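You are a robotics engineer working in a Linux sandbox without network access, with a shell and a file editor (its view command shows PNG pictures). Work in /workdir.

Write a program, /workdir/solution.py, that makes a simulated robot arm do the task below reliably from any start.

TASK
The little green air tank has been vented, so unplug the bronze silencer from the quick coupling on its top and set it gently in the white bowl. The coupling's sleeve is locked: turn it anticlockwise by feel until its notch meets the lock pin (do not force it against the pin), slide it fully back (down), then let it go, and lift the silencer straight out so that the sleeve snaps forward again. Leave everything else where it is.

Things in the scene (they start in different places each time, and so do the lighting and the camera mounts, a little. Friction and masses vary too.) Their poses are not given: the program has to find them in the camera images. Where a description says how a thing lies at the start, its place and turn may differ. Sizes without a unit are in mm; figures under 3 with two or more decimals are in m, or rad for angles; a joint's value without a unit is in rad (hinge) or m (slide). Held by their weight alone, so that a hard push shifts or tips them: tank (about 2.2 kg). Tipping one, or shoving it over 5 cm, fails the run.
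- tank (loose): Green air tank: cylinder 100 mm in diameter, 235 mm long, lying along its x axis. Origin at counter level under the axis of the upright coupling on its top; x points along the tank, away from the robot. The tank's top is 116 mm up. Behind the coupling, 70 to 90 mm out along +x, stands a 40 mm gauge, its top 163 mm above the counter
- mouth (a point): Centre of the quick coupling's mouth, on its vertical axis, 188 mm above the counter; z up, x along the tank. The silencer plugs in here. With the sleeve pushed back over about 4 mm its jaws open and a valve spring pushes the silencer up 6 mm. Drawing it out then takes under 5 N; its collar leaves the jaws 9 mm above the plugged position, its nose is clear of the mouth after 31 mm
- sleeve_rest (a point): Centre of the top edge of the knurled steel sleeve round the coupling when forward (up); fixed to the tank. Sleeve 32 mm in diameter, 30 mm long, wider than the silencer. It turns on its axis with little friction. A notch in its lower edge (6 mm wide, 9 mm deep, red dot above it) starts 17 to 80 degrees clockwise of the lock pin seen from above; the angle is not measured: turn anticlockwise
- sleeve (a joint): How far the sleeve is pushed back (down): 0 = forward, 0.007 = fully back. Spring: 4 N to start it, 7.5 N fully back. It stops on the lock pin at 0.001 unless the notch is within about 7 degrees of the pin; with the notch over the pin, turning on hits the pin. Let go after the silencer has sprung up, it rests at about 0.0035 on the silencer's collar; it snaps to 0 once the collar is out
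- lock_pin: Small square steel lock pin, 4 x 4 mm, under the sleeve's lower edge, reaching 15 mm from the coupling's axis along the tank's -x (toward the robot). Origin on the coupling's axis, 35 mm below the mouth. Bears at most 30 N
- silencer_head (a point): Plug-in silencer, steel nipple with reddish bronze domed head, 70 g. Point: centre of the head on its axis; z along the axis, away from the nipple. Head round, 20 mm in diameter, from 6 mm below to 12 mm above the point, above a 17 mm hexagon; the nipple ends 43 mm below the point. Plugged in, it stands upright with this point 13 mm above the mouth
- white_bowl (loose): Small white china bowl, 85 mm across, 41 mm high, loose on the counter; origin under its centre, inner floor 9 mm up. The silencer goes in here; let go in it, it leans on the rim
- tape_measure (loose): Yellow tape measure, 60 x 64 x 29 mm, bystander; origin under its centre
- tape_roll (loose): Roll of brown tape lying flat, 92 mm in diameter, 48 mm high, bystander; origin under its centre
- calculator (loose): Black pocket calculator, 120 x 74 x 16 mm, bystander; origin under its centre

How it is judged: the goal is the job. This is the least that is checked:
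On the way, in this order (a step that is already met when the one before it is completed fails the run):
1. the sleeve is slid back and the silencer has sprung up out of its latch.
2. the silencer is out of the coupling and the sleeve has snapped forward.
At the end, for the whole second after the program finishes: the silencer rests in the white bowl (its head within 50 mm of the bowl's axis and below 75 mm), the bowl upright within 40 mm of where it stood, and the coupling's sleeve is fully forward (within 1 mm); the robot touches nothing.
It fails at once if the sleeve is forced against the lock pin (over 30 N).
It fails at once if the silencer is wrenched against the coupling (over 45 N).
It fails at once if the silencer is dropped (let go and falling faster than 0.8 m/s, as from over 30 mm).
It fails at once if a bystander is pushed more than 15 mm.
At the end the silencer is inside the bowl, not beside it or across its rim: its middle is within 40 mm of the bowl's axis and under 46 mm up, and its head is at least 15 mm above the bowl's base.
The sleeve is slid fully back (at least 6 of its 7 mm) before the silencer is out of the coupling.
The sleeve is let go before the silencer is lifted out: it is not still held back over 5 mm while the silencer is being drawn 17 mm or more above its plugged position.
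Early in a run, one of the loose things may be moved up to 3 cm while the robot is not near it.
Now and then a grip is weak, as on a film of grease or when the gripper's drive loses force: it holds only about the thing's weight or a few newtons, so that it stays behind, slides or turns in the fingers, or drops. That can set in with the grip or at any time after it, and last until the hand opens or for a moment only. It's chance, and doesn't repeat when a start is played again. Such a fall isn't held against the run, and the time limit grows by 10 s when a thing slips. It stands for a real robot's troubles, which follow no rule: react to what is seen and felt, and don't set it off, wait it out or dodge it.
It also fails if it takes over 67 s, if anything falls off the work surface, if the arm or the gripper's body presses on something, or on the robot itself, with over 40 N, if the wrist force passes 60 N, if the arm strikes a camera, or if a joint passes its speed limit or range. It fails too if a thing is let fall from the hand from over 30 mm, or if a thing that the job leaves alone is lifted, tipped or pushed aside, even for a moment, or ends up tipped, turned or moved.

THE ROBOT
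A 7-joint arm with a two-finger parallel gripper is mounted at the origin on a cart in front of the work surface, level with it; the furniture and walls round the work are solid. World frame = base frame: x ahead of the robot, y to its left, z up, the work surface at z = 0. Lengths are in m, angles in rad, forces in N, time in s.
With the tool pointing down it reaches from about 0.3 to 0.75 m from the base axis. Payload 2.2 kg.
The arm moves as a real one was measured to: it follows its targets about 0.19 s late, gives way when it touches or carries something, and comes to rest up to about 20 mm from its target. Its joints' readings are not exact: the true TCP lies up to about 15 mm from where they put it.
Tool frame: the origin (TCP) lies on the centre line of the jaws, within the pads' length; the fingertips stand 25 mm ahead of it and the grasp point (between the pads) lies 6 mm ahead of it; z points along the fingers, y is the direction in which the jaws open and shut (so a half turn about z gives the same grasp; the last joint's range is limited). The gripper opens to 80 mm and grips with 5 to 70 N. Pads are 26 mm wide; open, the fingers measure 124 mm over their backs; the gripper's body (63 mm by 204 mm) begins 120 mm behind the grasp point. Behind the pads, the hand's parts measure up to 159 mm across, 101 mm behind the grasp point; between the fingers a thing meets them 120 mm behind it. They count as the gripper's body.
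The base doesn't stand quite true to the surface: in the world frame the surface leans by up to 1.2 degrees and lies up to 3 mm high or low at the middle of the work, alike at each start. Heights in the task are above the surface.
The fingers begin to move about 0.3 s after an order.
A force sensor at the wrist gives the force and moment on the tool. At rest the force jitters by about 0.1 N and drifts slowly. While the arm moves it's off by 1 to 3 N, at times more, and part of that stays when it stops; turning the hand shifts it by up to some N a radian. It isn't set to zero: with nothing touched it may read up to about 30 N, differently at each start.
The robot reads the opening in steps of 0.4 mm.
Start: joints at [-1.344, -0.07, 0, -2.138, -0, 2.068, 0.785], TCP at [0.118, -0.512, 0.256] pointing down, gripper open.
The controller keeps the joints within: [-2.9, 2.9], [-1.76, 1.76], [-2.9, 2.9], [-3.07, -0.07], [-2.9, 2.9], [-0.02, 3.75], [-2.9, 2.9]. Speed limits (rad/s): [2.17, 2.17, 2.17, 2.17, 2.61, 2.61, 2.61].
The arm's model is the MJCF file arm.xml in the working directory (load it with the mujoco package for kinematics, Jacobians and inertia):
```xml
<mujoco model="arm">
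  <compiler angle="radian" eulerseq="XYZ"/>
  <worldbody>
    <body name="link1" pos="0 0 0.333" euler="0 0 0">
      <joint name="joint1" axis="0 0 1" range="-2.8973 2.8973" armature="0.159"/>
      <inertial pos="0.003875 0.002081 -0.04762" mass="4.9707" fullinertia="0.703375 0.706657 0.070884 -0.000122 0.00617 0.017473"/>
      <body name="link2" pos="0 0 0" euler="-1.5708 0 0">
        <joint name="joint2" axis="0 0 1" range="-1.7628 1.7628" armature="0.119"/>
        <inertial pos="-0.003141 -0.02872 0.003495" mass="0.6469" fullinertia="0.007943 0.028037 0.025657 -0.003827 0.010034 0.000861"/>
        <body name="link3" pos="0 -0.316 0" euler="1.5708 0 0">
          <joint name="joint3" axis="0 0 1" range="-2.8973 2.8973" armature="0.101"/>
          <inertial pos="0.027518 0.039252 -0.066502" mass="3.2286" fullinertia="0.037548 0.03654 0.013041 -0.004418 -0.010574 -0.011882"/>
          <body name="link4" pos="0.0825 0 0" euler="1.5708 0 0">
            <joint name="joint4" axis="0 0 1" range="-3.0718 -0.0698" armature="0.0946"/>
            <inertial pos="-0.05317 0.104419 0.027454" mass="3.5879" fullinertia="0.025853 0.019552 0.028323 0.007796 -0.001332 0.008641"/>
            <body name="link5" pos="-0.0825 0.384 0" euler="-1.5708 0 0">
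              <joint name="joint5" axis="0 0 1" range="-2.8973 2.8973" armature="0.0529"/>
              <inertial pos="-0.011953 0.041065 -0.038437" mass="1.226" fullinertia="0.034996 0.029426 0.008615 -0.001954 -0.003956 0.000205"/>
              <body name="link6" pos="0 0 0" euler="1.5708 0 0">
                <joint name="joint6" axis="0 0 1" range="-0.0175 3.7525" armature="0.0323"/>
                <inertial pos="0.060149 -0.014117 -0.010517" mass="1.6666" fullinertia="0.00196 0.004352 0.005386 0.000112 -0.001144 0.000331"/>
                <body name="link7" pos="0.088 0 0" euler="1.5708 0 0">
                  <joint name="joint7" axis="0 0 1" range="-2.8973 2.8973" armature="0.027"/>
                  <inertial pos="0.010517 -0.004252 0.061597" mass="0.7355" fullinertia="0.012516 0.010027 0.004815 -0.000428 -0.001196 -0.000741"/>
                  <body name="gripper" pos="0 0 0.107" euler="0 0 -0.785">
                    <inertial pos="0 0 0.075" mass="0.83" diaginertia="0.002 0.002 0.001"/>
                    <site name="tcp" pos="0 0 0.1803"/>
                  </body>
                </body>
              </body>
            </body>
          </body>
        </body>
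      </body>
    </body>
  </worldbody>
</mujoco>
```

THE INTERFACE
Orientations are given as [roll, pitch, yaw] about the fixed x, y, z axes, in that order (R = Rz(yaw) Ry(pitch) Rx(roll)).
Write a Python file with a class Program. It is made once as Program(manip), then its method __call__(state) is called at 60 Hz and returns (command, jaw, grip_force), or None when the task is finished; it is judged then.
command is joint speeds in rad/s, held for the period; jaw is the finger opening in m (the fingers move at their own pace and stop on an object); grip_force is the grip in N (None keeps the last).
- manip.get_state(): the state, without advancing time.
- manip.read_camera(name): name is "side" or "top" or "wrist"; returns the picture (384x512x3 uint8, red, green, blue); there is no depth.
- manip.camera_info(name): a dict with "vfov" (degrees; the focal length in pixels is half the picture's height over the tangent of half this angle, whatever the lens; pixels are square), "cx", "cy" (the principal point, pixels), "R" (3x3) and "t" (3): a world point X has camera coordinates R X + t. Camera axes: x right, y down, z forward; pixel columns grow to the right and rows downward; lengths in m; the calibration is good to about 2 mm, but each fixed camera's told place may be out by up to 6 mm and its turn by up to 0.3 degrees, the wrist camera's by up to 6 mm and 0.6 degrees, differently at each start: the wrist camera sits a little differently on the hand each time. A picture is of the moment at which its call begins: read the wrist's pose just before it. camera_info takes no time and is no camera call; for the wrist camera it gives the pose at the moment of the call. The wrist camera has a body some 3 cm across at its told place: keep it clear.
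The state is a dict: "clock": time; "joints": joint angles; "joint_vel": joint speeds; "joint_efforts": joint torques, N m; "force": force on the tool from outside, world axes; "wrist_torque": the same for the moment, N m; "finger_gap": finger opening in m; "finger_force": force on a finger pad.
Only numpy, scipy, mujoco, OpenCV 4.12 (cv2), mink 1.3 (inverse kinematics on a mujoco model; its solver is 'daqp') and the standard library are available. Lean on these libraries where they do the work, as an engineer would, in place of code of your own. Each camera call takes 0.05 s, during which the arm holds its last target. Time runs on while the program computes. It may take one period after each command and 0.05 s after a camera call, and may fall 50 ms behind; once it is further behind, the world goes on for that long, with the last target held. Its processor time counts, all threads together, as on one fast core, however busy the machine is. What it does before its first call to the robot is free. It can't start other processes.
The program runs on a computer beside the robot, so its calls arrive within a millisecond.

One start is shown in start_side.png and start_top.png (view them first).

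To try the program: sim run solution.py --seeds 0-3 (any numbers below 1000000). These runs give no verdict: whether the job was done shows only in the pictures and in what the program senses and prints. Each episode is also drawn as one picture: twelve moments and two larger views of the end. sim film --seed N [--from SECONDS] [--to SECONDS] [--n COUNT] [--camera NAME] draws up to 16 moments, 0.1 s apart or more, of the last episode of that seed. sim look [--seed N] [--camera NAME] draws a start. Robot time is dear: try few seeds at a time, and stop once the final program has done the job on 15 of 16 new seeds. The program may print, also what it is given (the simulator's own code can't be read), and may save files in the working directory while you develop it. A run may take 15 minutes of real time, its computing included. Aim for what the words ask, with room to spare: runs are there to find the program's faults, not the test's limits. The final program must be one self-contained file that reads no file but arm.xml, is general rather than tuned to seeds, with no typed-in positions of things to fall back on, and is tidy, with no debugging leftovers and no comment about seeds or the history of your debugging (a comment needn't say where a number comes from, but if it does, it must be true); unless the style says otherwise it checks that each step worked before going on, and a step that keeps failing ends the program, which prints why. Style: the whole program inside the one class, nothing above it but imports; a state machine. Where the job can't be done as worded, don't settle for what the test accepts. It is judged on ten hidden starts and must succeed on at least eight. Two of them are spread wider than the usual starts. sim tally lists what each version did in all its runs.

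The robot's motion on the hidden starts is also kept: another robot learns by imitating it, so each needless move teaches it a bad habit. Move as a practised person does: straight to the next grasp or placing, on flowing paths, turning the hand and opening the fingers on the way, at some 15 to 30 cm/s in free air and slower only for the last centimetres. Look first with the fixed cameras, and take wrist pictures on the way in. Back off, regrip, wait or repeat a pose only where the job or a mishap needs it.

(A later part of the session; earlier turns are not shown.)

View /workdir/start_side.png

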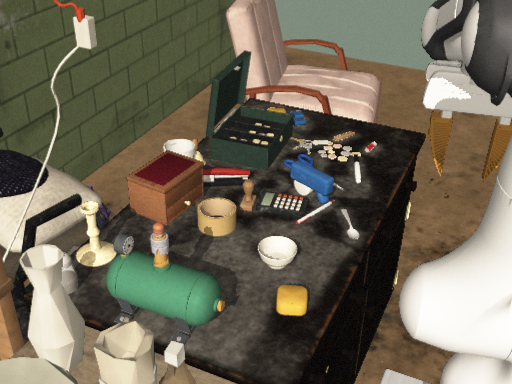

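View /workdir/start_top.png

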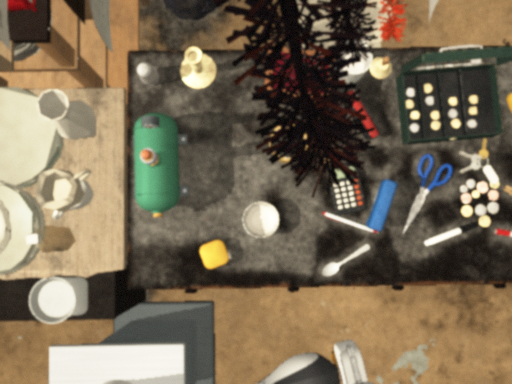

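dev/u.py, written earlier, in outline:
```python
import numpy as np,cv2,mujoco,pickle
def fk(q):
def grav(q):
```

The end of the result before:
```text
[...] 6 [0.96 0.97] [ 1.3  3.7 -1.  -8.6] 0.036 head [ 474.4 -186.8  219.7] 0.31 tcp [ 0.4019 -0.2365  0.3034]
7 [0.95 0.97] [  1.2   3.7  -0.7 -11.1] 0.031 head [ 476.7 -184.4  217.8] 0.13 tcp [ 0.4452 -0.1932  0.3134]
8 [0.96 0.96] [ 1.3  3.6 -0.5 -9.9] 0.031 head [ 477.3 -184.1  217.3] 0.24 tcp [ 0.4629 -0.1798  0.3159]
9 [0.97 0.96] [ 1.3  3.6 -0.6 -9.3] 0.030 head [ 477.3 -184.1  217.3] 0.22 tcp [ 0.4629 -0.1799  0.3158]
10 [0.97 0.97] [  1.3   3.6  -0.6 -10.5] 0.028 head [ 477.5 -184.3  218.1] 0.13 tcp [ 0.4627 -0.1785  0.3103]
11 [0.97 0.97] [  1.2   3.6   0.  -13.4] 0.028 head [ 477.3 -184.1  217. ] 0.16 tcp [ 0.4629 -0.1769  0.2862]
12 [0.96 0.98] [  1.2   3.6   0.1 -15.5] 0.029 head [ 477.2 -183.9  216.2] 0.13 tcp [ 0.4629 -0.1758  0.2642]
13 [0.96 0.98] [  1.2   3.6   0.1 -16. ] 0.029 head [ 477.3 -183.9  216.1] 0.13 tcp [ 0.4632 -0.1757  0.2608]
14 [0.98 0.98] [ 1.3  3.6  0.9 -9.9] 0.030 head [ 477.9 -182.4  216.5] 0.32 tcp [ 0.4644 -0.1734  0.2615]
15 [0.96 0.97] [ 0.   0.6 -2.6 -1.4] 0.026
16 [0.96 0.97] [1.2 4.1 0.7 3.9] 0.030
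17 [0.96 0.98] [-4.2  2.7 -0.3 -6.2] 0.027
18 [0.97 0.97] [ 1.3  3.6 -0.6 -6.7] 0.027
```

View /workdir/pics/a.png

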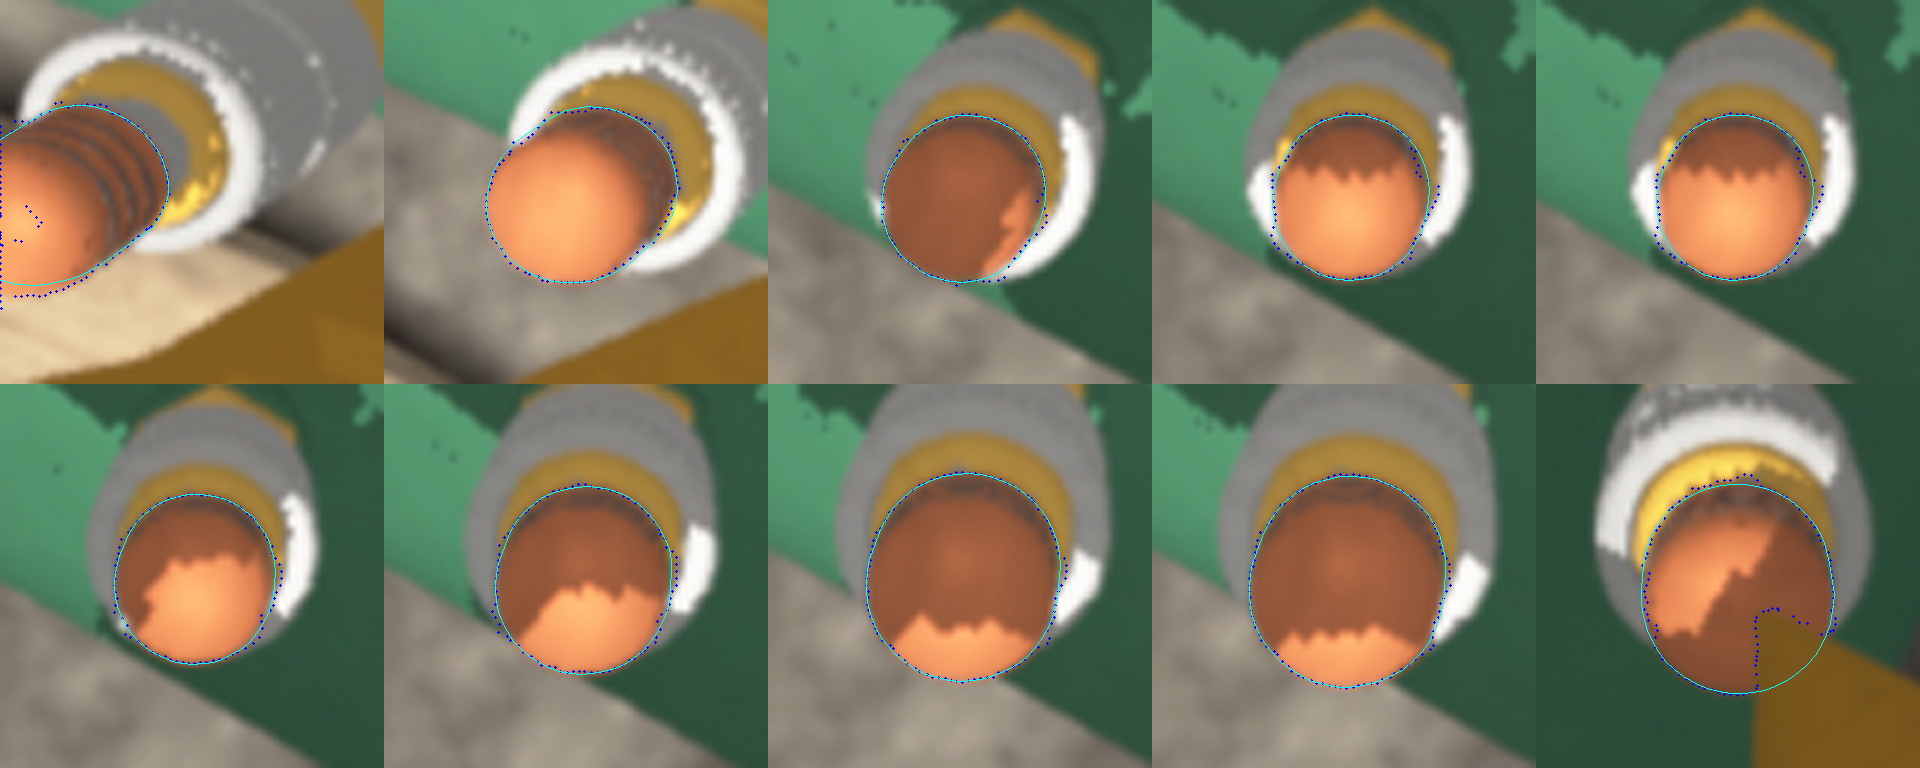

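```bash
cd /workdir; cat > dev/t3.py <<'E'
from u import *
import time
def Km(i):
    f=192/np.tan(np.radians(i['vfov'])/2);return np.array([[f,0,i['cx']],[0,f,i['cy']],[0,0,1]])
a=np.linspace(0,2*np.pi,24,endpoint=False);D=np.c_[np.cos(a),np.sin(a)]
def bmap(im,Pm,corner,size,z):
    cell=.003;pad=17
    H=Pm@np.array([[0,cell,corner[0]-pad*cell],[cell,0,corner[1]-pad*cell],[0,0,z],[0,0,1]])
    flat=cv2.warpPerspective(im,H,(size[1]+2*pad,size[0]+2*pad),flags=cv2.INTER_LINEAR|cv2.WARP_INVERSE_MAP,borderValue=(0,0,0))
    r,g,b=cv2.split(np.float32(flat));lo=np.minimum(np.minimum(r,g),b);hi=np.maximum(np.maximum(r,g),b)
    white=np.float32((lo>85)&(lo>.68*hi));lv=np.log(lo+30)
    def at(x,off):
        i,j=np.int32(np.round(off/cell))+pad;return x[i:i+size[0],j:j+size[1]]
    rim=sum(np.clip((at(lv,.038*d)-at(lv,.048*d))/.3,0,1)*at(white,.038*d)*(at(hi,.048*d)>0) for d in D)/24
    return rim*at(cv2.blur(white,(17,17)),np.zeros(2))
rows=[]
L,P=pickle.load(open('d/ex1.pkl','rb'));W=[p[2:] for p in P if p[0]=='wrist']
for n in range(4):
    d=pickle.load(open(f'd/snap{n}.pkl','rb'));r=[]
    for i,im in [(d[c+'_i'],d[c]) for c in['side','top']]+[W[3+n]]:
        t0=time.time();m=bmap(im,Km(i)@np.c_[i['R'],i['t']],(.2,-.75),(200,500),.041);k=np.unravel_index(m.argmax(),m.shape);r.append(m.copy());b=m.max();m[max(k[0]-20,0):k[0]+20,max(k[1]-20,0):k[1]+20]=0
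        print(n,np.array(k)*.003+[.2,-.75],b,m.max(),np.array(np.unravel_index(m.argmax(),m.shape))*.003+[.2,-.75],time.time()-t0)
    rows.append(np.hstack(r))
cv2.imwrite('pics/a.png',np.uint8(np.vstack(rows)*255))
E
python dev/t3.py
```

```text
0 [ 0.428 -0.408] 1.0 0.7199236 [ 0.773 -0.171] 0.013505220413208008
0 [ 0.428 -0.405] 0.995146 0.85789186 [0.263 0.123] 0.01047062873840332
0 [ 0.392 -0.39 ] 0.97024196 0.4031108 [ 0.422 -0.474] 0.01037144660949707
1 [ 0.398 -0.342] 1.0 0.75464386 [ 0.776 -0.153] 0.010335922241210938
1 [0.266 0.129] 0.97530204 0.8482109 [ 0.395 -0.348] 0.009601831436157227
1 [ 0.392 -0.393] 0.9943482 0.44091415 [ 0.455 -0.3  ] 0.009194135665893555
2 [ 0.53  -0.372] 1.0 0.5429027 [0.575 0.006] 0.007297039031982422
2 [ 0.524 -0.366] 0.86533785 0.83151025 [0.26  0.135] 0.009442806243896484
2 [ 0.389 -0.396] 1.0 0.5309738 [ 0.314 -0.021] 0.010025262832641602
3 [ 0.38  -0.375] 1.0 0.7855328 [ 0.758 -0.15 ] 0.011221170425415039
3 [ 0.386 -0.39 ] 0.99734753 0.85797197 [0.269 0.132] 0.0100860595703125
3 [ 0.389 -0.396] 1.0 0.45690194 [ 0.332 -0.012] 0.011051177978515625
```

```bash
cd /workdir; cat > solution.py <<'E'
import cv2
import mink
import mujoco
import numpy as np
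from scipy.optimize import least_squares
from scipy.spatial.transform import Rotation


class Program:
    """Unplugs the silencer from the tank's quick coupling and sets it in the bowl."""

    DT = 1 / 60
    CAMERA_TIME = 0.05

    # The arm's servo, identified from logged motion: a delayed spring and damper in each
    # joint and another pair at the flange, working against dry friction in the joints.
    DELAY = 0.075
    JOINT_K = np.array([40, 30, 50, 25, 35, 25, 10.0])
    JOINT_D = np.array([5.4, 7.1, 6.2, 6.2, 3.8, 2.7, 1.4])
    FLANGE_K = np.repeat([400, 15.0], 3)
    FLANGE_D = np.repeat([35, 1.8], 3)
    FRICTION = np.array([0.8, 0.9, 0.72, 0.83, 0.8, 0.6, 0.36])
    USED = [0, 1, 3, 4, 5, 6]  # joint 3 keeps its starting angle

    # Sizes (m); heights are above the counter.
    TIP = 0.025            # fingertips ahead of the TCP
    PAD_WIDTH = 0.026
    TANK_RADIUS = 0.05
    TANK_LENGTH = 0.235
    TANK_AXIS_Z = 0.066
    HEAD_Z = 0.201         # head point of the plugged silencer
    HEAD_RADIUS = 0.010
    NIPPLE = 0.043         # head point to the nipple's end
    SPRING_UP = 0.006
    SLEEVE_WIDTH = 0.032
    RIM_Z = 0.041
    FLOOR_Z = 0.009
    CELL = 0.003           # grid of the bowl search

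    # How the job is done.
    SPEED = 0.27
    SLEEVE_HOLD = 0.010    # TCP below the plugged head point when holding the sleeve
    HEAD_HOLD = 0.013      # TCP above the head point when holding the head
    SLEEVE_GRIP = 22
    HEAD_GRIP = 18
    PUSH = 11.0            # N: beats the sleeve's spring, far below the pin's limit
    TURN_RATE = np.radians(22)
    TRIES = 4

    def __init__(self, manip):
        cv2.setNumThreads(1)
        self.manip = manip
        self.model = mujoco.MjModel.from_xml_path("arm.xml")
        self.arm = mink.Configuration(self.model)
        self.plan = mink.Configuration(self.model)
        self.pose_task = mink.FrameTask("tcp", "site", 1.0, 1.0)
        self.elbow_task = mink.PostureTask(self.model, cost=np.eye(7)[2])
        self.limits = [mink.ConfigurationLimit(self.model, min_distance_from_limits=0.05)]

        angles = np.linspace(0, 2 * np.pi, 48, endpoint=False)
        self.circle = np.c_[np.cos(angles), np.sin(angles)]
        dome = [(np.cos(a), np.sin(a)) for a in np.linspace(0, np.pi / 2, 8)]
        self.head_shape = self.lathe([(self.HEAD_RADIUS, -0.006)] + [
            (self.HEAD_RADIUS * c, 0.002 + self.HEAD_RADIUS * s) for c, s in dome])
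        r, half = self.TANK_RADIUS, self.TANK_LENGTH / 2
        self.tank_shape = self.lathe([(r * c, end * (half - r + r * s))
                                      for c, s in dome for end in (-1, 1)])[:, ::-1]

        self.target = None             # joint target, the integral of the commands
        self.strokes = []
        self.bias = np.zeros(7)        # integral action, N m
        self.press = 0.0               # downward force fed forward, N
        self.compliant = False         # holding something that is fixed to the tank
        self.lead = 0.0
        self.jaw, self.grip = 0.08, self.SLEEVE_GRIP
        self.camera_shift = np.zeros(3)
        self.z_offset = 0.0            # height of the counter by the joints' readings
        self.tries = {}
        self.step = "locate"
        self.machine = self.run()

    def __call__(self, state):
        self.sense(state)
        if self.target is None:
            self.target = np.array(state["joints"], float)
            self.plan.update(self.target)
            self.elbow_task.set_target(self.target)
            self.origin = np.r_[self.tcp, self.yaw]
            self.force = np.array(state["force"], float)
        self.force = self.force + 0.35 * (state["force"] - self.force)
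        next(self.machine, None)
        if self.step is None:
            return None
        return self.drive(), self.jaw, self.grip

    # ------------------------------------------------------------------ state machine

    def run(self):
        """Each state is a generator that yields once per period and returns the next state."""
        while self.step is not None:
            self.step = yield from getattr(self, self.step)()

    def give_up(self, why):
        print(f"Stopped in '{self.step}' at {self.now:.1f} s: {why}")

    def retry(self, state, why):
        """Go to a recovery state, unless that has been needed too often already."""
        self.tries[state] = self.tries.get(state, 0) + 1
        if self.tries[state] > self.TRIES:
            return self.give_up(f"{why}, and trying again has not helped")
        print(f"{self.now:.1f} s: {why}; going to '{state}'")
        return state

    def locate(self):
        """Find the tank with the fixed cameras and calibrate the wrist camera on the fingers."""
        self.bowl_corner = np.array([0.2, -0.75])
        self.bowl_votes = np.zeros((200, 500))
        views = []
        for name in ("side", "top"):
            views.append((yield from self.look(name)))
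            self.vote_for_bowl(*views[-1])
        tank = self.find_tank(views)
        if tank is None:
            return self.retry("locate", "the tank was not seen")
        if not self.calibrate_wrist((yield from self.look("wrist"))[0]):
            return self.retry("locate", "the fingertips were not seen")
        self.head = np.r_[tank[:2], self.HEAD_Z]
        self.tank_yaw = tank[2]
        return "approach"

    def approach(self):
        """Sweep over to the coupling and down round its sleeve, steered by wrist pictures."""
        yaw = np.arctan2(self.head[1], self.head[0]) - np.pi / 4
        self.glide(xy=self.head[:2], yaw=yaw)
        self.glide(z=self.head[2] + 0.095, least=1.3)
        self.jaw = 0.058
        weight, arrival = 0.0, self.strokes_end()
        while self.now < self.strokes_end() - 0.1 or (not weight and self.now < arrival + 1):
            yield from self.wait(0.22)
            picture, view = yield from self.look("wrist")
            distance = np.linalg.norm(self.tcp[:2] - self.head[:2])
            if not weight and distance < 0.4:
                self.vote_for_bowl(picture, view)
            seen = self.find_head(picture, view, self.head, 0.06) if distance < 0.13 else None
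            if seen is None:
                continue
            first, nearness = not weight, (0.2 / self.depth(view, seen)) ** 8
            weight += nearness
            self.head += (seen - self.head) * nearness / weight
            self.glide(xy=self.head[:2], least=0.45)
            z = self.head[2] - self.SLEEVE_HOLD
            if first:
                self.glide(z=z, least=1.35, wait=max(0, self.strokes_end() - self.now - 0.5))
            else:
                self.glide(z=z, least=0.45)
            if self.tcp[2] < z + 0.03:
                break
        if not weight:
            return self.give_up("the wrist camera does not see the silencer on the tank")
        self.z_offset = self.head[2] - self.HEAD_Z
        self.turned = 0.0
        return "grip_sleeve"

    def grip_sleeve(self):
        yield from self.arrive(early=0.2)
        gap = yield from self.close(self.SLEEVE_GRIP)
        if abs(gap - self.SLEEVE_WIDTH) > 0.004:
            return self.retry("regrip_sleeve", f"the fingers closed to {gap * 1000:.0f} mm")
        return "press_sleeve"

    def press_sleeve(self):
        """Lean on the sleeve, so that it rides on the lock pin."""
        yield from self.look("wrist")
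        self.top_z = self.tcp[2]
        if not (yield from self.push_down()):
            return self.retry("regrip_sleeve", "the fingers slid down the sleeve")
        return "turn_sleeve" if self.top_z - self.tcp[2] < 0.004 else "release_sleeve"

    def turn_sleeve(self):
        """Turn anticlockwise under the push, and stop as the notch lets the sleeve sink."""
        sweep = np.radians(95) - self.turned
        self.stroke([0, 0, 0, sweep], abs(sweep) / self.TURN_RATE + 0.25, ramp=0.25)
        start, felt, found = self.yaw, [], False
        while self.now < self.strokes_end() and not found:
            yield
            felt.append([self.tcp[2], self.force[2], self.state["wrist_torque"][2]])
            sink, relief, twist = np.median(felt[-24:][:12], axis=0) - felt[-1]
            found = sink > 0.0008 or relief > 3.0 or abs(twist) > 0.12
        self.halt()
        self.origin[3] = self.yaw + np.sign(sweep) * self.TURN_RATE * self.DELAY
        self.turned += self.yaw - start
        if not found:
            return self.retry("regrip_sleeve", "no notch was felt")
        return "slide_sleeve"

    def slide_sleeve(self):
        if not (yield from self.push_down()):
            return self.retry("regrip_sleeve", "the fingers slid down the sleeve")
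        return "release_sleeve"

    def release_sleeve(self):
        yield from self.look("wrist")
        self.head[:2] = self.tcp[:2]
        yield from self.let_go(0.046)
        self.glide(z=self.head[2] + self.SPRING_UP + self.HEAD_HOLD, least=0.7)
        yield from self.wait(0.3)
        picture, view = yield from self.look("wrist")
        seen = self.find_head(picture, view, self.head, 0.02)
        print('seen', seen, self.head)
        return "grip_head"

    def regrip_sleeve(self):
        yield from self.let_go(0.05)
        return None

    def grip_head(self):
        yield from self.arrive(early=0.2)
        gap = yield from self.close(self.HEAD_GRIP)
        yield from self.look("wrist")
        return "draw_out"

    def draw_out(self):
        self.glide(z=self.tcp[2] + 0.06, least=1.2)
        z = self.tcp[2]
        while self.tcp[2] < z + 0.032:
            yield
            if self.zero[2] - self.force[2] > 14:
                return self.give_up("latched")
        self.compliant = False
        return "carry"

    def carry(self):
        self.bowl = self.best_bowl()
        self.glide(xy=self.bowl)
        hover = self.z_offset + self.FLOOR_Z + self.NIPPLE + self.HEAD_HOLD + 0.018
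        self.glide(z=hover, wait=self.strokes_end() - self.now - 0.6)
        while self.now < self.strokes_end() - 0.5:
            yield from self.wait(0.22)
            seen = self.find_bowl(*(yield from self.look("wrist")))
            print('bowl', seen, self.tcp)
            if seen is not None:
                self.bowl = seen
                self.glide(xy=self.bowl, least=0.5)
        return "set_down"

    def set_down(self):
        self.stroke([0, 0, -0.035, 0], 1.6, wait=max(0, self.strokes_end() - self.now - 0.4), ramp=0.3)
        yield from self.wait(0.5)
        felt = []
        while self.now < self.strokes_end():
            yield
            felt.append(self.force[2])
            if self.force[2] - np.median(felt[-30:][:15]) > 2.0:
                break
        self.halt()
        self.compliant = True
        yield from self.let_go(0.036)
        return "withdraw"

    def withdraw(self):
        yield from self.look("wrist")
        self.glide(z=self.tcp[2] + 0.09)
        yield from self.arrive()
        yield from self.look("wrist")
        return None

    # ------------------------------------------------------------------ actions

    def wait(self, seconds):
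        end = self.now + seconds
        while self.now < end:
            yield

    def arrive(self, early=0.0):
        while self.now < self.strokes_end() - early:
            yield

    def close(self, grip):
        """Shut the fingers, zero the force just before they touch, and return their gap."""
        self.jaw, self.grip = 0.0, grip
        yield from self.wait(0.32)
        self.zero = self.force.copy()
        self.compliant = True
        gaps = []
        while len(gaps) < 90 and (len(gaps) < 12 or np.ptp(gaps[-6:]) > 0.0005):
            gaps.append(self.state["finger_gap"])
            yield
        return gaps[-1]

    def let_go(self, opening):
        """Ease off any push and open the fingers."""
        start, press, gap = self.now, self.press, self.state["finger_gap"]
        self.jaw = opening
        while self.now < start + 1.5 and self.state["finger_gap"] < min(gap + 0.006, opening - 0.002):
            self.press = press * max(0, 1 - (self.now - start) / 0.28)
            yield
        self.press, self.compliant = 0.0, False
        self.halt()

    def push_down(self):
        """Push until the sleeve is at a stop. False if the fingers slide on it instead."""
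        heights = []
        while len(heights) < 180:
            yield
            heights.append(self.tcp[2])
            lack = self.PUSH - (self.force[2] - self.zero[2])
            self.press = np.clip(self.press + 4.0 * lack * self.DT, 0, 24)
            if self.top_z - self.tcp[2] > 0.011:
                return False
            if len(heights) > 12 and lack < 1.2 and np.ptp(heights[-10:]) < 0.0003:
                return True
        return False

    def look(self, name):
        """Take a picture and return it with its projection matrix.

        The arm's target stands still during the call, so it is sent a little ahead first.
        """
        self.lead = self.CAMERA_TIME / 2
        yield
        self.lead = 0.0
        info = self.manip.camera_info(name)
        picture = self.manip.read_camera(name)
        focal = picture.shape[0] / 2 / np.tan(np.radians(info["vfov"]) / 2)
        lens = np.array([[focal, 0, info["cx"]], [0, focal, info["cy"]], [0, 0, 1]])
        shift = self.camera_shift if name == "wrist" else 0
        view = lens @ np.c_[info["R"], info["t"] + shift]
        self.lens, self.pictured = lens, (self.tcp, self.hand)
        self.sense(self.manip.get_state())
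        return picture, view

    # ------------------------------------------------------------------ motion

    def sense(self, state):
        self.state, self.now = state, state["clock"]
        self.arm.update(np.asarray(state["joints"]))
        pose = self.arm.get_transform_frame_to_world("tcp", "site").as_matrix()
        self.tcp, self.hand = pose[:3, 3], pose[:3, :3]
        self.yaw = np.arctan2(pose[1, 0], pose[0, 0])

    def stroke(self, step, duration, wait=0.0, ramp=0.6):
        """Add a smooth displacement [x, y, z, yaw]; strokes that overlap in time blend."""
        self.strokes.append((np.array(step, float), self.now + self.DELAY + wait,
                             duration, min(ramp, duration / 2)))

    def glide(self, xy=None, z=None, yaw=None, least=0.3, wait=0.0):
        """Add the stroke that makes the motion end at the given coordinates."""
        end = self.goal()
        step = np.r_[end[:2] if xy is None else xy, end[2] if z is None else z,
                     end[3] if yaw is None else yaw] - end
        cruise = max(np.linalg.norm(step[:3]) / self.SPEED, abs(step[3]) / 1.2)
        ramp = min(0.6, np.sqrt(0.6 * cruise))
        if cruise > 0.001:
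            self.stroke(step, max(least, max(cruise, ramp) + ramp), wait)

    def goal(self):
        return self.origin + sum(stroke[0] for stroke in self.strokes)

    def strokes_end(self):
        return max([start + duration for _, start, duration, _ in self.strokes], default=self.now)

    def halt(self):
        self.origin = np.r_[self.tcp, self.reference(self.now)[0, 3]]
        self.strokes = []

    def reference(self, time):
        """Rows: pose [x, y, z, yaw], its speed and its acceleration."""
        out = np.zeros((3, 4))
        out[0] = self.origin
        for step, start, duration, ramp in self.strokes:
            for sign, x in ((1, (time - start) / ramp), (-1, (time - start - duration) / ramp + 1)):
                u = min(max(x, 0), 1)
                shape = [ramp * (u ** 3 - u ** 4 / 2 + max(x - 1, 0)),
                         u * u * (3 - 2 * u), 6 * u * (1 - u) / ramp]
                out += sign * np.outer(shape, step) / (duration - ramp)
        return out

    def drive(self):
        """Joint speeds that put the servo's target where its springs give the torque wanted."""
        done = [s for s in self.strokes if s[1] + s[2] < self.now]
        self.origin = self.origin + sum(s[0] for s in done)
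        self.strokes = [s for s in self.strokes if s[1] + s[2] >= self.now]

        jacobian, flange = np.zeros((2, 6, 7))
        mujoco.mj_jacSite(self.model, self.arm.data, jacobian[:3], jacobian[3:], 0)
        mujoco.mj_jacBody(self.model, self.arm.data, flange[:3], flange[3:],
                          self.model.body("gripper").id)
        inverse = np.zeros((7, 6))
        inverse[self.USED] = np.linalg.pinv(jacobian[:, self.USED], rcond=0.01)
        stiffness = np.diag(self.JOINT_K) + flange.T * self.FLANGE_K @ flange
        damping = np.diag(self.JOINT_D) + flange.T * self.FLANGE_D @ flange

        due = self.reference(self.now)[0]
        error = np.r_[due[:3] - self.tcp,
                      Rotation.from_matrix(self.downward(due[3]) @ self.hand.T).as_rotvec()]
        if self.compliant:  # let the coupling lead the hand sideways
            self.origin[:2] -= error[:2] * 3.0 * self.DT
            error[:] = 0
        error = inverse @ error
        self.bias = np.clip(self.bias + 2.5 * self.DT * stiffness @ error, -2, 2)

        pose, speed, acceleration = self.reference(self.now + self.DELAY + self.lead)
        self.pose_task.set_target(mink.SE3.from_rotation_and_translation(
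            mink.SO3.from_matrix(self.downward(pose[3])), pose[:3]))
        for _ in range(2):
            self.plan.integrate_inplace(mink.solve_ik(
                self.plan, [self.pose_task, self.elbow_task], 1.0, "daqp", 1e-5,
                limits=self.limits), 1.0)
        speed, acceleration = (inverse[:, [0, 1, 2, 5]] @ x for x in (speed, acceleration))
        torque = (self.arm.get_inertia_matrix() @ acceleration + damping @ speed
                  + 0.8 * self.FRICTION * np.tanh((speed + 10 * error) / 0.025)
                  + 0.7 * stiffness @ error + self.bias - self.press * jacobian[2])
        wanted = self.plan.q + np.linalg.solve(stiffness, torque)
        command = np.clip((wanted - self.target) / self.DT, -1.8, 1.8)
        self.target = self.target + command * self.DT
        return command

    @staticmethod
    def downward(yaw):
        return Rotation.from_euler("xyz", [np.pi, 0, yaw]).as_matrix()

    # ------------------------------------------------------------------ vision

    def lathe(self, profile):
        """Points on a solid of revolution about z, from (radius, z) pairs."""
        return np.vstack([np.c_[r * self.circle, np.full(len(self.circle), z)] for r, z in profile])

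    @staticmethod
    def project(view, points):
        image = points @ view[:, :3].T + view[:, 3]
        return image[..., :2] / image[..., 2:]

    @staticmethod
    def depth(view, point):
        return view[2, :3] @ point + view[2, 3]

    @staticmethod
    def on_level(view, pixel, z):
        """The point at height z that is seen at a pixel."""
        x, y, w = np.linalg.solve(np.c_[view[:, :2], view[:, 2] * z + view[:, 3]], [*pixel, 1])
        return np.array([x / w, y / w, z])

    def extent(self, pixels):
        """How far a set of pixels reaches in each direction: describes its convex outline."""
        return (pixels @ self.circle.T).max(axis=0)

    @staticmethod
    def colour_mask(picture, low, high):
        hsv = cv2.cvtColor(cv2.GaussianBlur(picture, (3, 3), 0), cv2.COLOR_RGB2HSV)
        return cv2.morphologyEx(cv2.inRange(hsv, low, high), cv2.MORPH_OPEN, np.ones((3, 3)))

    @staticmethod
    def snap_to_edges(picture, pixels, normals, reach):
        """Move each pixel along its normal to the sharpest change of colour."""
        offsets = np.arange(-reach, reach + 0.1, 0.25)
        grid = np.float32(pixels[:, None] + offsets[:, None] * normals[:, None])
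        colours = cv2.remap(np.float32(picture), grid[..., 0], grid[..., 1], cv2.INTER_LINEAR)
        change = np.linalg.norm(colours[:, 4:] - colours[:, :-4], axis=2)
        change = np.maximum(change - 0.6 * change.max(axis=1, keepdims=True), 0) + 1e-6
        return pixels + (change @ offsets[2:-2] / change.sum(axis=1))[:, None] * normals

    def find_tank(self, views):
        """Fit the tank's [x, y, yaw] to its green outlines, which may be partly hidden."""
        outlines = []
        for picture, view in views:
            mask = self.colour_mask(picture, (58, 70, 40), (85, 255, 255))
            count, labels, stats, centres = cv2.connectedComponentsWithStats(mask)
            best = 1 + stats[1:, cv2.CC_STAT_AREA].argmax() if count > 1 else 0
            if best and stats[best, cv2.CC_STAT_AREA] > 1200:
                outlines.append((view, self.extent(np.argwhere(labels == best)[:, ::-1]),
                                 self.on_level(view, centres[best], self.TANK_AXIS_Z)))
        if not outlines:
            return None

        def misfit(pose):
            points = Rotation.from_euler("z", pose[2]).apply(self.tank_shape[::3])
            points += [pose[0], pose[1], self.TANK_AXIS_Z]
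            return np.concatenate([self.extent(self.project(view, points)) - seen
                                   for view, seen, _ in outlines])

        fit = least_squares(misfit, [*outlines[0][2][:2], 0], loss="soft_l1", f_scale=1.5,
                            x_scale=[0.01, 0.01, 0.1], ftol=1e-4)
        return fit.x if np.median(np.abs(fit.fun)) < 6 else None

    def calibrate_wrist(self, picture):
        """Correct the wrist camera's told place so that the fingertips' corners fit."""
        info = self.manip.camera_info("wrist")
        colours = cv2.GaussianBlur(np.float32(picture), (3, 3), 0) + 4
        colours /= colours.sum(axis=2, keepdims=True)
        corners, pixels = [], []
        for side in (-1, 1):
            corner = [self.PAD_WIDTH / 2, side * self.state["finger_gap"] / 2, self.TIP]
            corners.append(info["R"] @ (self.tcp + self.hand @ corner) + info["t"])
            u, v = np.int32(self.project(np.c_[self.lens, np.zeros(3)], corners[-1]))
            patch = colours[v + 55:v + 75, u + side * 45 - 10:u + side * 45 + 10]
            finger = np.linalg.norm(colours[v - 34:v + 80, u - 57:u + 57]
                                    - np.median(patch, axis=(0, 1)), axis=2) < 0.055
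            wedge = cv2.fillPoly(np.zeros((70, 70), np.uint8), [np.int32(
                [[35, 12], [35, 69], [35 + side * 35, 69], [35 + side * 35, 28]])], 1)
            _, match, _, place = cv2.minMaxLoc(
                cv2.matchTemplate(np.uint8(finger), wedge, cv2.TM_CCOEFF_NORMED))
            if match < 0.7:
                return False
            apex, lines = np.array([u, v]) + place - 22.0, []
            for du, dv in ((0, 1), (side * 0.91, 0.415)):
                edge = self.snap_to_edges(picture, apex + np.outer(np.arange(5, 36), [du, dv]),
                                          np.tile([dv, -du], (31, 1)), 4)
                dx, dy, x, y = cv2.fitLine(np.float32(edge), cv2.DIST_HUBER, 0.3, 0.01, 0.01).ravel()
                lines.append([dy, -dx, y * dx - x * dy])
            crossing = np.cross(*lines)
            pixels.append(crossing[:2] / crossing[2])
        self.camera_shift = least_squares(
            lambda shift: (self.project(self.lens @ np.c_[np.eye(3), shift], np.array(corners))
                           - pixels).ravel(), np.zeros(3)).x
        return np.linalg.norm(self.camera_shift) < 0.015

    def find_head(self, picture, view, near, within):
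        """Head point of the upright silencer, from the place and size of its bronze outline."""
        mask = self.colour_mask(picture, (3, 90, 45), (14, 205, 255))
        radius = self.lens[0, 0] * self.HEAD_RADIUS / self.depth(view, near)
        for contour in cv2.findContours(mask, cv2.RETR_EXTERNAL, cv2.CHAIN_APPROX_NONE)[0]:
            if not 0.5 < cv2.contourArea(contour) / (np.pi * radius ** 2) < 2.2:
                continue
            pixels = contour[:, 0].astype(float)
            guess = self.on_level(view, pixels.mean(axis=0), near[2])
            if np.linalg.norm(guess - near) > within:
                continue
            normals = pixels - pixels.mean(axis=0)
            normals /= np.linalg.norm(normals, axis=1, keepdims=True) + 1e-9
            reach = self.snap_to_edges(picture, pixels + 0.5 * normals, normals, 2.5) @ self.circle.T

            def misfit(point):
                return (reach - self.extent(self.project(view, self.head_shape + point))).max(axis=1)

            for loss in ("soft_l1", "cauchy"):
                fit = least_squares(misfit, guess, loss=loss, f_scale=0.3, x_scale=0.001,
                                    ftol=1e-3, max_nfev=15)
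                guess = fit.x
            if np.median(np.abs(fit.fun)) < 0.5 and abs(guess[2] - near[2]) < 0.03:
                return guess
        return None

    def bowl_scores(self, picture, view, corner, shape):
        """For a grid of places, how well each shows a white disc with the bowl's rim (0 to 1)."""
        cell, pad = self.CELL, 17
        x, y = corner - pad * cell
        grid = view @ [[0, cell, x], [cell, 0, y], [0, 0, self.RIM_Z + self.z_offset], [0, 0, 1]]
        r, g, b = cv2.split(np.float32(cv2.warpPerspective(
            picture, grid, (shape[1] + 2 * pad, shape[0] + 2 * pad),
            flags=cv2.INTER_LINEAR | cv2.WARP_INVERSE_MAP)))
        low, high = np.minimum(np.minimum(r, g), b), np.maximum(np.maximum(r, g), b)
        white, level = np.float32((low > 85) & (low > 0.68 * high)), np.log(low + 30)

        def at(layer, offset):
            i, j = np.int32(np.round(offset / cell)) + pad
            return layer[i:i + shape[0], j:j + shape[1]]

        rim = [np.clip((at(level, 0.038 * d) - at(level, 0.048 * d)) / 0.3, 0, 1)
               * at(white, 0.038 * d) * (at(high, 0.048 * d) > 0) for d in self.circle[::2]]
        return np.mean(rim, axis=0) * at(cv2.blur(white, (17, 17)), np.zeros(2))

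    def vote_for_bowl(self, picture, view):
        scores = self.bowl_scores(picture, view, self.bowl_corner, self.bowl_votes.shape)
        self.bowl_votes += cv2.blur(cv2.dilate(scores ** 2, np.ones((7, 7))), (5, 5))

    def best_bowl(self):
        places = np.moveaxis(np.indices(self.bowl_votes.shape), 0, -1) * self.CELL + self.bowl_corner
        radius = np.linalg.norm(places, axis=2)
        votes = self.bowl_votes * (radius > 0.3) * (radius < 0.76)
        return places.reshape(-1, 2)[votes.argmax()] if votes.max() > 0.4 else None

    def find_bowl(self, picture, view):
        """The bowl's centre in a wrist picture, near where it is expected."""
        corner = self.bowl - 22 * self.CELL
        scores = self.bowl_scores(picture, view, corner, (45, 45))
        if scores.max() < 0.45:
            return None
        return corner + self.CELL * np.argwhere(scores > 0.9 * scores.max()).mean(axis=0)
E
cat > dev/tail.py <<'E'

import pickle, time as _t, os as _os
_Base = Program
class Program(_Base):
    def __init__(s, m):
        super().__init__(m); s.L=[]; s.P=[]; s.last=None; s.marks=[]; s.cpu=[]
    def look(s, name):
        r = yield from super().look(name)
        s.P.append(dict(name=name,t=s.now,step=s.step,im=r[0],view=r[1],lens=s.lens,pose=s.pictured,gap=s.state['finger_gap'],zo=s.z_offset)); return r
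    def find_head(s,*a,**k):
        r=super().find_head(*a,**k); s.P[-1]['head']=r; s.P[-1]['near']=np.array(a[2]); return r
    def find_bowl(s,*a,**k):
        r=super().find_bowl(*a,**k); s.P[-1]['bowl']=r; return r
    def dump(s):
        d={k:v for k,v in s.__dict__.items() if isinstance(v,(np.ndarray,float,int,list,dict)) and k not in('limits',)}
        pickle.dump(d,open('/workdir/d/run_%s_%d.pkl'%(TAG,int(_t.time()*1000)%10**9),'wb'))
    def __call__(s, st):
        try: r = super().__call__(st)
        except Exception:
            s.dump(); raise
        if s.step!=s.last: s.marks.append((s.now,str(s.step))); s.last=s.step
        if r is None or (s.now>66 and not hasattr(s,'dumped')):
            s.dumped=1; print(' '.join('%s@%.1f'%(b,a) for a,b in s.marks), 'head',s.head.round(3),'turned %.0f'%np.degrees(getattr(s,'turned',0))); s.dump()
        if r is not None: s.L.append(dict(st,t=s.now,tcp=s.tcp,yaw=s.yaw,ref=s.reference(s.now)[0],press=s.press,cmd=r[0],jaw=s.jaw,zero=getattr(s,'zero',np.full(3,np.nan)),step=s.step,hand=s.hand))
        return r
E
cat > dev/go.sh <<'E'
#!/bin/bash
# usage: go.sh tag seeds [extra tail]
cd /workdir; (cat solution.py; echo "TAG='$1'"; cat dev/tail.py $3) > dev/run.py; sim run dev/run.py --seeds $2
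E
chmod +x dev/go.sh
cat > dev/show.py <<'E'
from u import *
import sys,glob,os
def load(tag,k=-1):
    return pickle.load(open(sorted(glob.glob(f'/workdir/d/run_{tag}_*'),key=os.path.getmtime)[k],'rb'))
def show(d,a=0,b=99):
    L=[l for l in d['L'] if a<=l['t']<=b];g=lambda k:np.array([l[k] for l in L]);t=g('t');F=g('force')-d['L'][0]['force']
    z=(g('tcp')[:,2]-d.get('top_z',0))*1e3
    plot(t,[('err mm',(g('ref')[:,:3]-g('tcp'))*1e3),('z rel',z.clip(-12,4)),('xy rel',((g('tcp')[:,:2]-d['head'][:2])*1e3).clip(-5,5)),('yaw',np.degrees(np.c_[g('yaw'),g('ref')[:,3]])),('F, press',np.c_[F,g('press')]),('M',g('wrist_torque')-d['L'][0]['wrist_torque']),('gap, ff',np.c_[g('finger_gap')*1e3,g('finger_force')]),('speed',np.linalg.norm(np.gradient(g('tcp'),t,axis=0),axis=1))],marks=d['marks'],H=170)
def sheet(P,crop=None,n=4,fn='/workdir/pics/a.png',f=1):
    im=[]
    for p in P:
        x=p['im'] if crop is None else p['im'][crop];x=cv2.resize(x,None,fx=f,fy=f,interpolation=cv2.INTER_CUBIC);cv2.putText(x,'%.1f %s'%(p['t'],p['step']),(3,14),0,.5,(0,255,255));im.append(x)
    while len(im)%n:im.append(im[0]*0)
    cv2.imwrite(fn,np.vstack([np.hstack(im[i:i+n]) for i in range(0,len(im),n)])[...,::-1])
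if __name__=='__main__':
    d=load(sys.argv[1],int(sys.argv[2]));show(d,*map(float,sys.argv[3:]))
    for p in d['P']:print('%.2f'%p['t'],p['step'],p['pose'][0],p.get('head',''),p.get('bowl',''))
    sheet(d['P'][8:],np.s_[110:350,130:390],6)
E
dev/go.sh a 0; python dev/show.py a -1
```

View /workdir/pics/p.png

View /workdir/pics/a.png

```text
seed 0: ran (16.62 s, 0.05 s of it while the program computed)
  peaks (forces smoothed over 0.04 s; joint_speed as a share of its limit): {'wrist_N': 13.64, 'joint_speed': 0.29}
  printed:
    seen [ 0.47871501 -0.18282756  0.22062993] [ 0.4789041  -0.18245179  0.21629664]
    bowl [ 0.401  -0.3915] [ 0.47845384 -0.18653841  0.29284811]
    bowl [ 0.398375 -0.393   ] [ 0.45913125 -0.23695557  0.29527741]
    bowl [ 0.39623214 -0.396     ] [ 0.43353545 -0.31216704  0.29651777]
    bowl [ 0.39373214 -0.3985    ] [ 0.40349814 -0.37786029  0.289973  ]
    bowl [ 0.39298214 -0.3985    ] [ 0.39623669 -0.39764347  0.24071525]
    bowl [ 0.39398214 -0.3975    ] [ 0.39292288 -0.39805295  0.15994101]
    bowl None [ 0.39371548 -0.39984821  0.10372001]
    locate@0.0 approach@0.2 grip_sleeve@3.2 press_sleeve@4.3 turn_sleeve@4.8 slide_sleeve@7.7 release_sleeve@8.0 grip_head@8.8 draw_out@9.8 carry@10.6 set_down@12.7 withdraw@14.2 None@15.3 head [ 0.479 -0.182  0.216] turned 58
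seed 0 drawn, picture: /workdir/pics/film_6_0.png
1 run
0.07 locate [ 0.1177 -0.5097  0.2515]  
0.13 locate [ 0.1176 -0.5097  0.2515]  
0.20 locate [ 0.1177 -0.51    0.2514]  
0.50 approach [ 0.1195 -0.5075  0.2497]  
0.80 approach [ 0.1515 -0.4768  0.2614]  
1.10 approach [ 0.2083 -0.4202  0.2809]  
1.40 approach [ 0.2676 -0.3645  0.2946]  
1.70 approach [ 0.3263 -0.3084  0.296 ]  
2.00 approach [ 0.3841 -0.2516  0.2965] [ 0.4717 -0.1893  0.2236] 
2.30 approach [ 0.4423 -0.2029  0.2954] [ 0.4767 -0.1843  0.2156] 
2.60 approach [ 0.4722 -0.19    0.2892] [ 0.4776 -0.1838  0.2144] 
2.90 approach [ 0.4752 -0.1872  0.2611] [ 0.4775 -0.1843  0.2162] 
3.20 approach [ 0.4764 -0.1857  0.2256] [ 0.4772 -0.1842  0.216 ] 
4.33 press_sleeve [ 0.4777 -0.1839  0.2068]  
8.05 release_sleeve [ 0.4789 -0.1825  0.1989]  
8.82 release_sleeve [ 0.4804 -0.183   0.2049] [ 0.4787 -0.1828  0.2206] 
9.83 grip_head [ 0.4802 -0.183   0.2356]  
10.88 carry [ 0.4794 -0.1841  0.2902]  [ 0.401  -0.3915]
11.18 carry [ 0.4628 -0.2248  0.2952]  [ 0.3984 -0.393 ]
11.48 carry [ 0.4388 -0.2999  0.2966]  [ 0.3962 -0.396 ]
11.78 carry [ 0.4075 -0.3695  0.2928]  [ 0.3937 -0.3985]
12.08 carry [ 0.3965 -0.3976  0.2529]  [ 0.393  -0.3985]
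12.38 carry [ 0.3932 -0.3973  0.1731]  [ 0.394  -0.3975]
12.68 carry [ 0.3935 -0.3996  0.1092]  None
14.22 withdraw [ 0.395  -0.3991  0.0775]  
15.27 withdraw [ 0.3953 -0.3994  0.1678]
```

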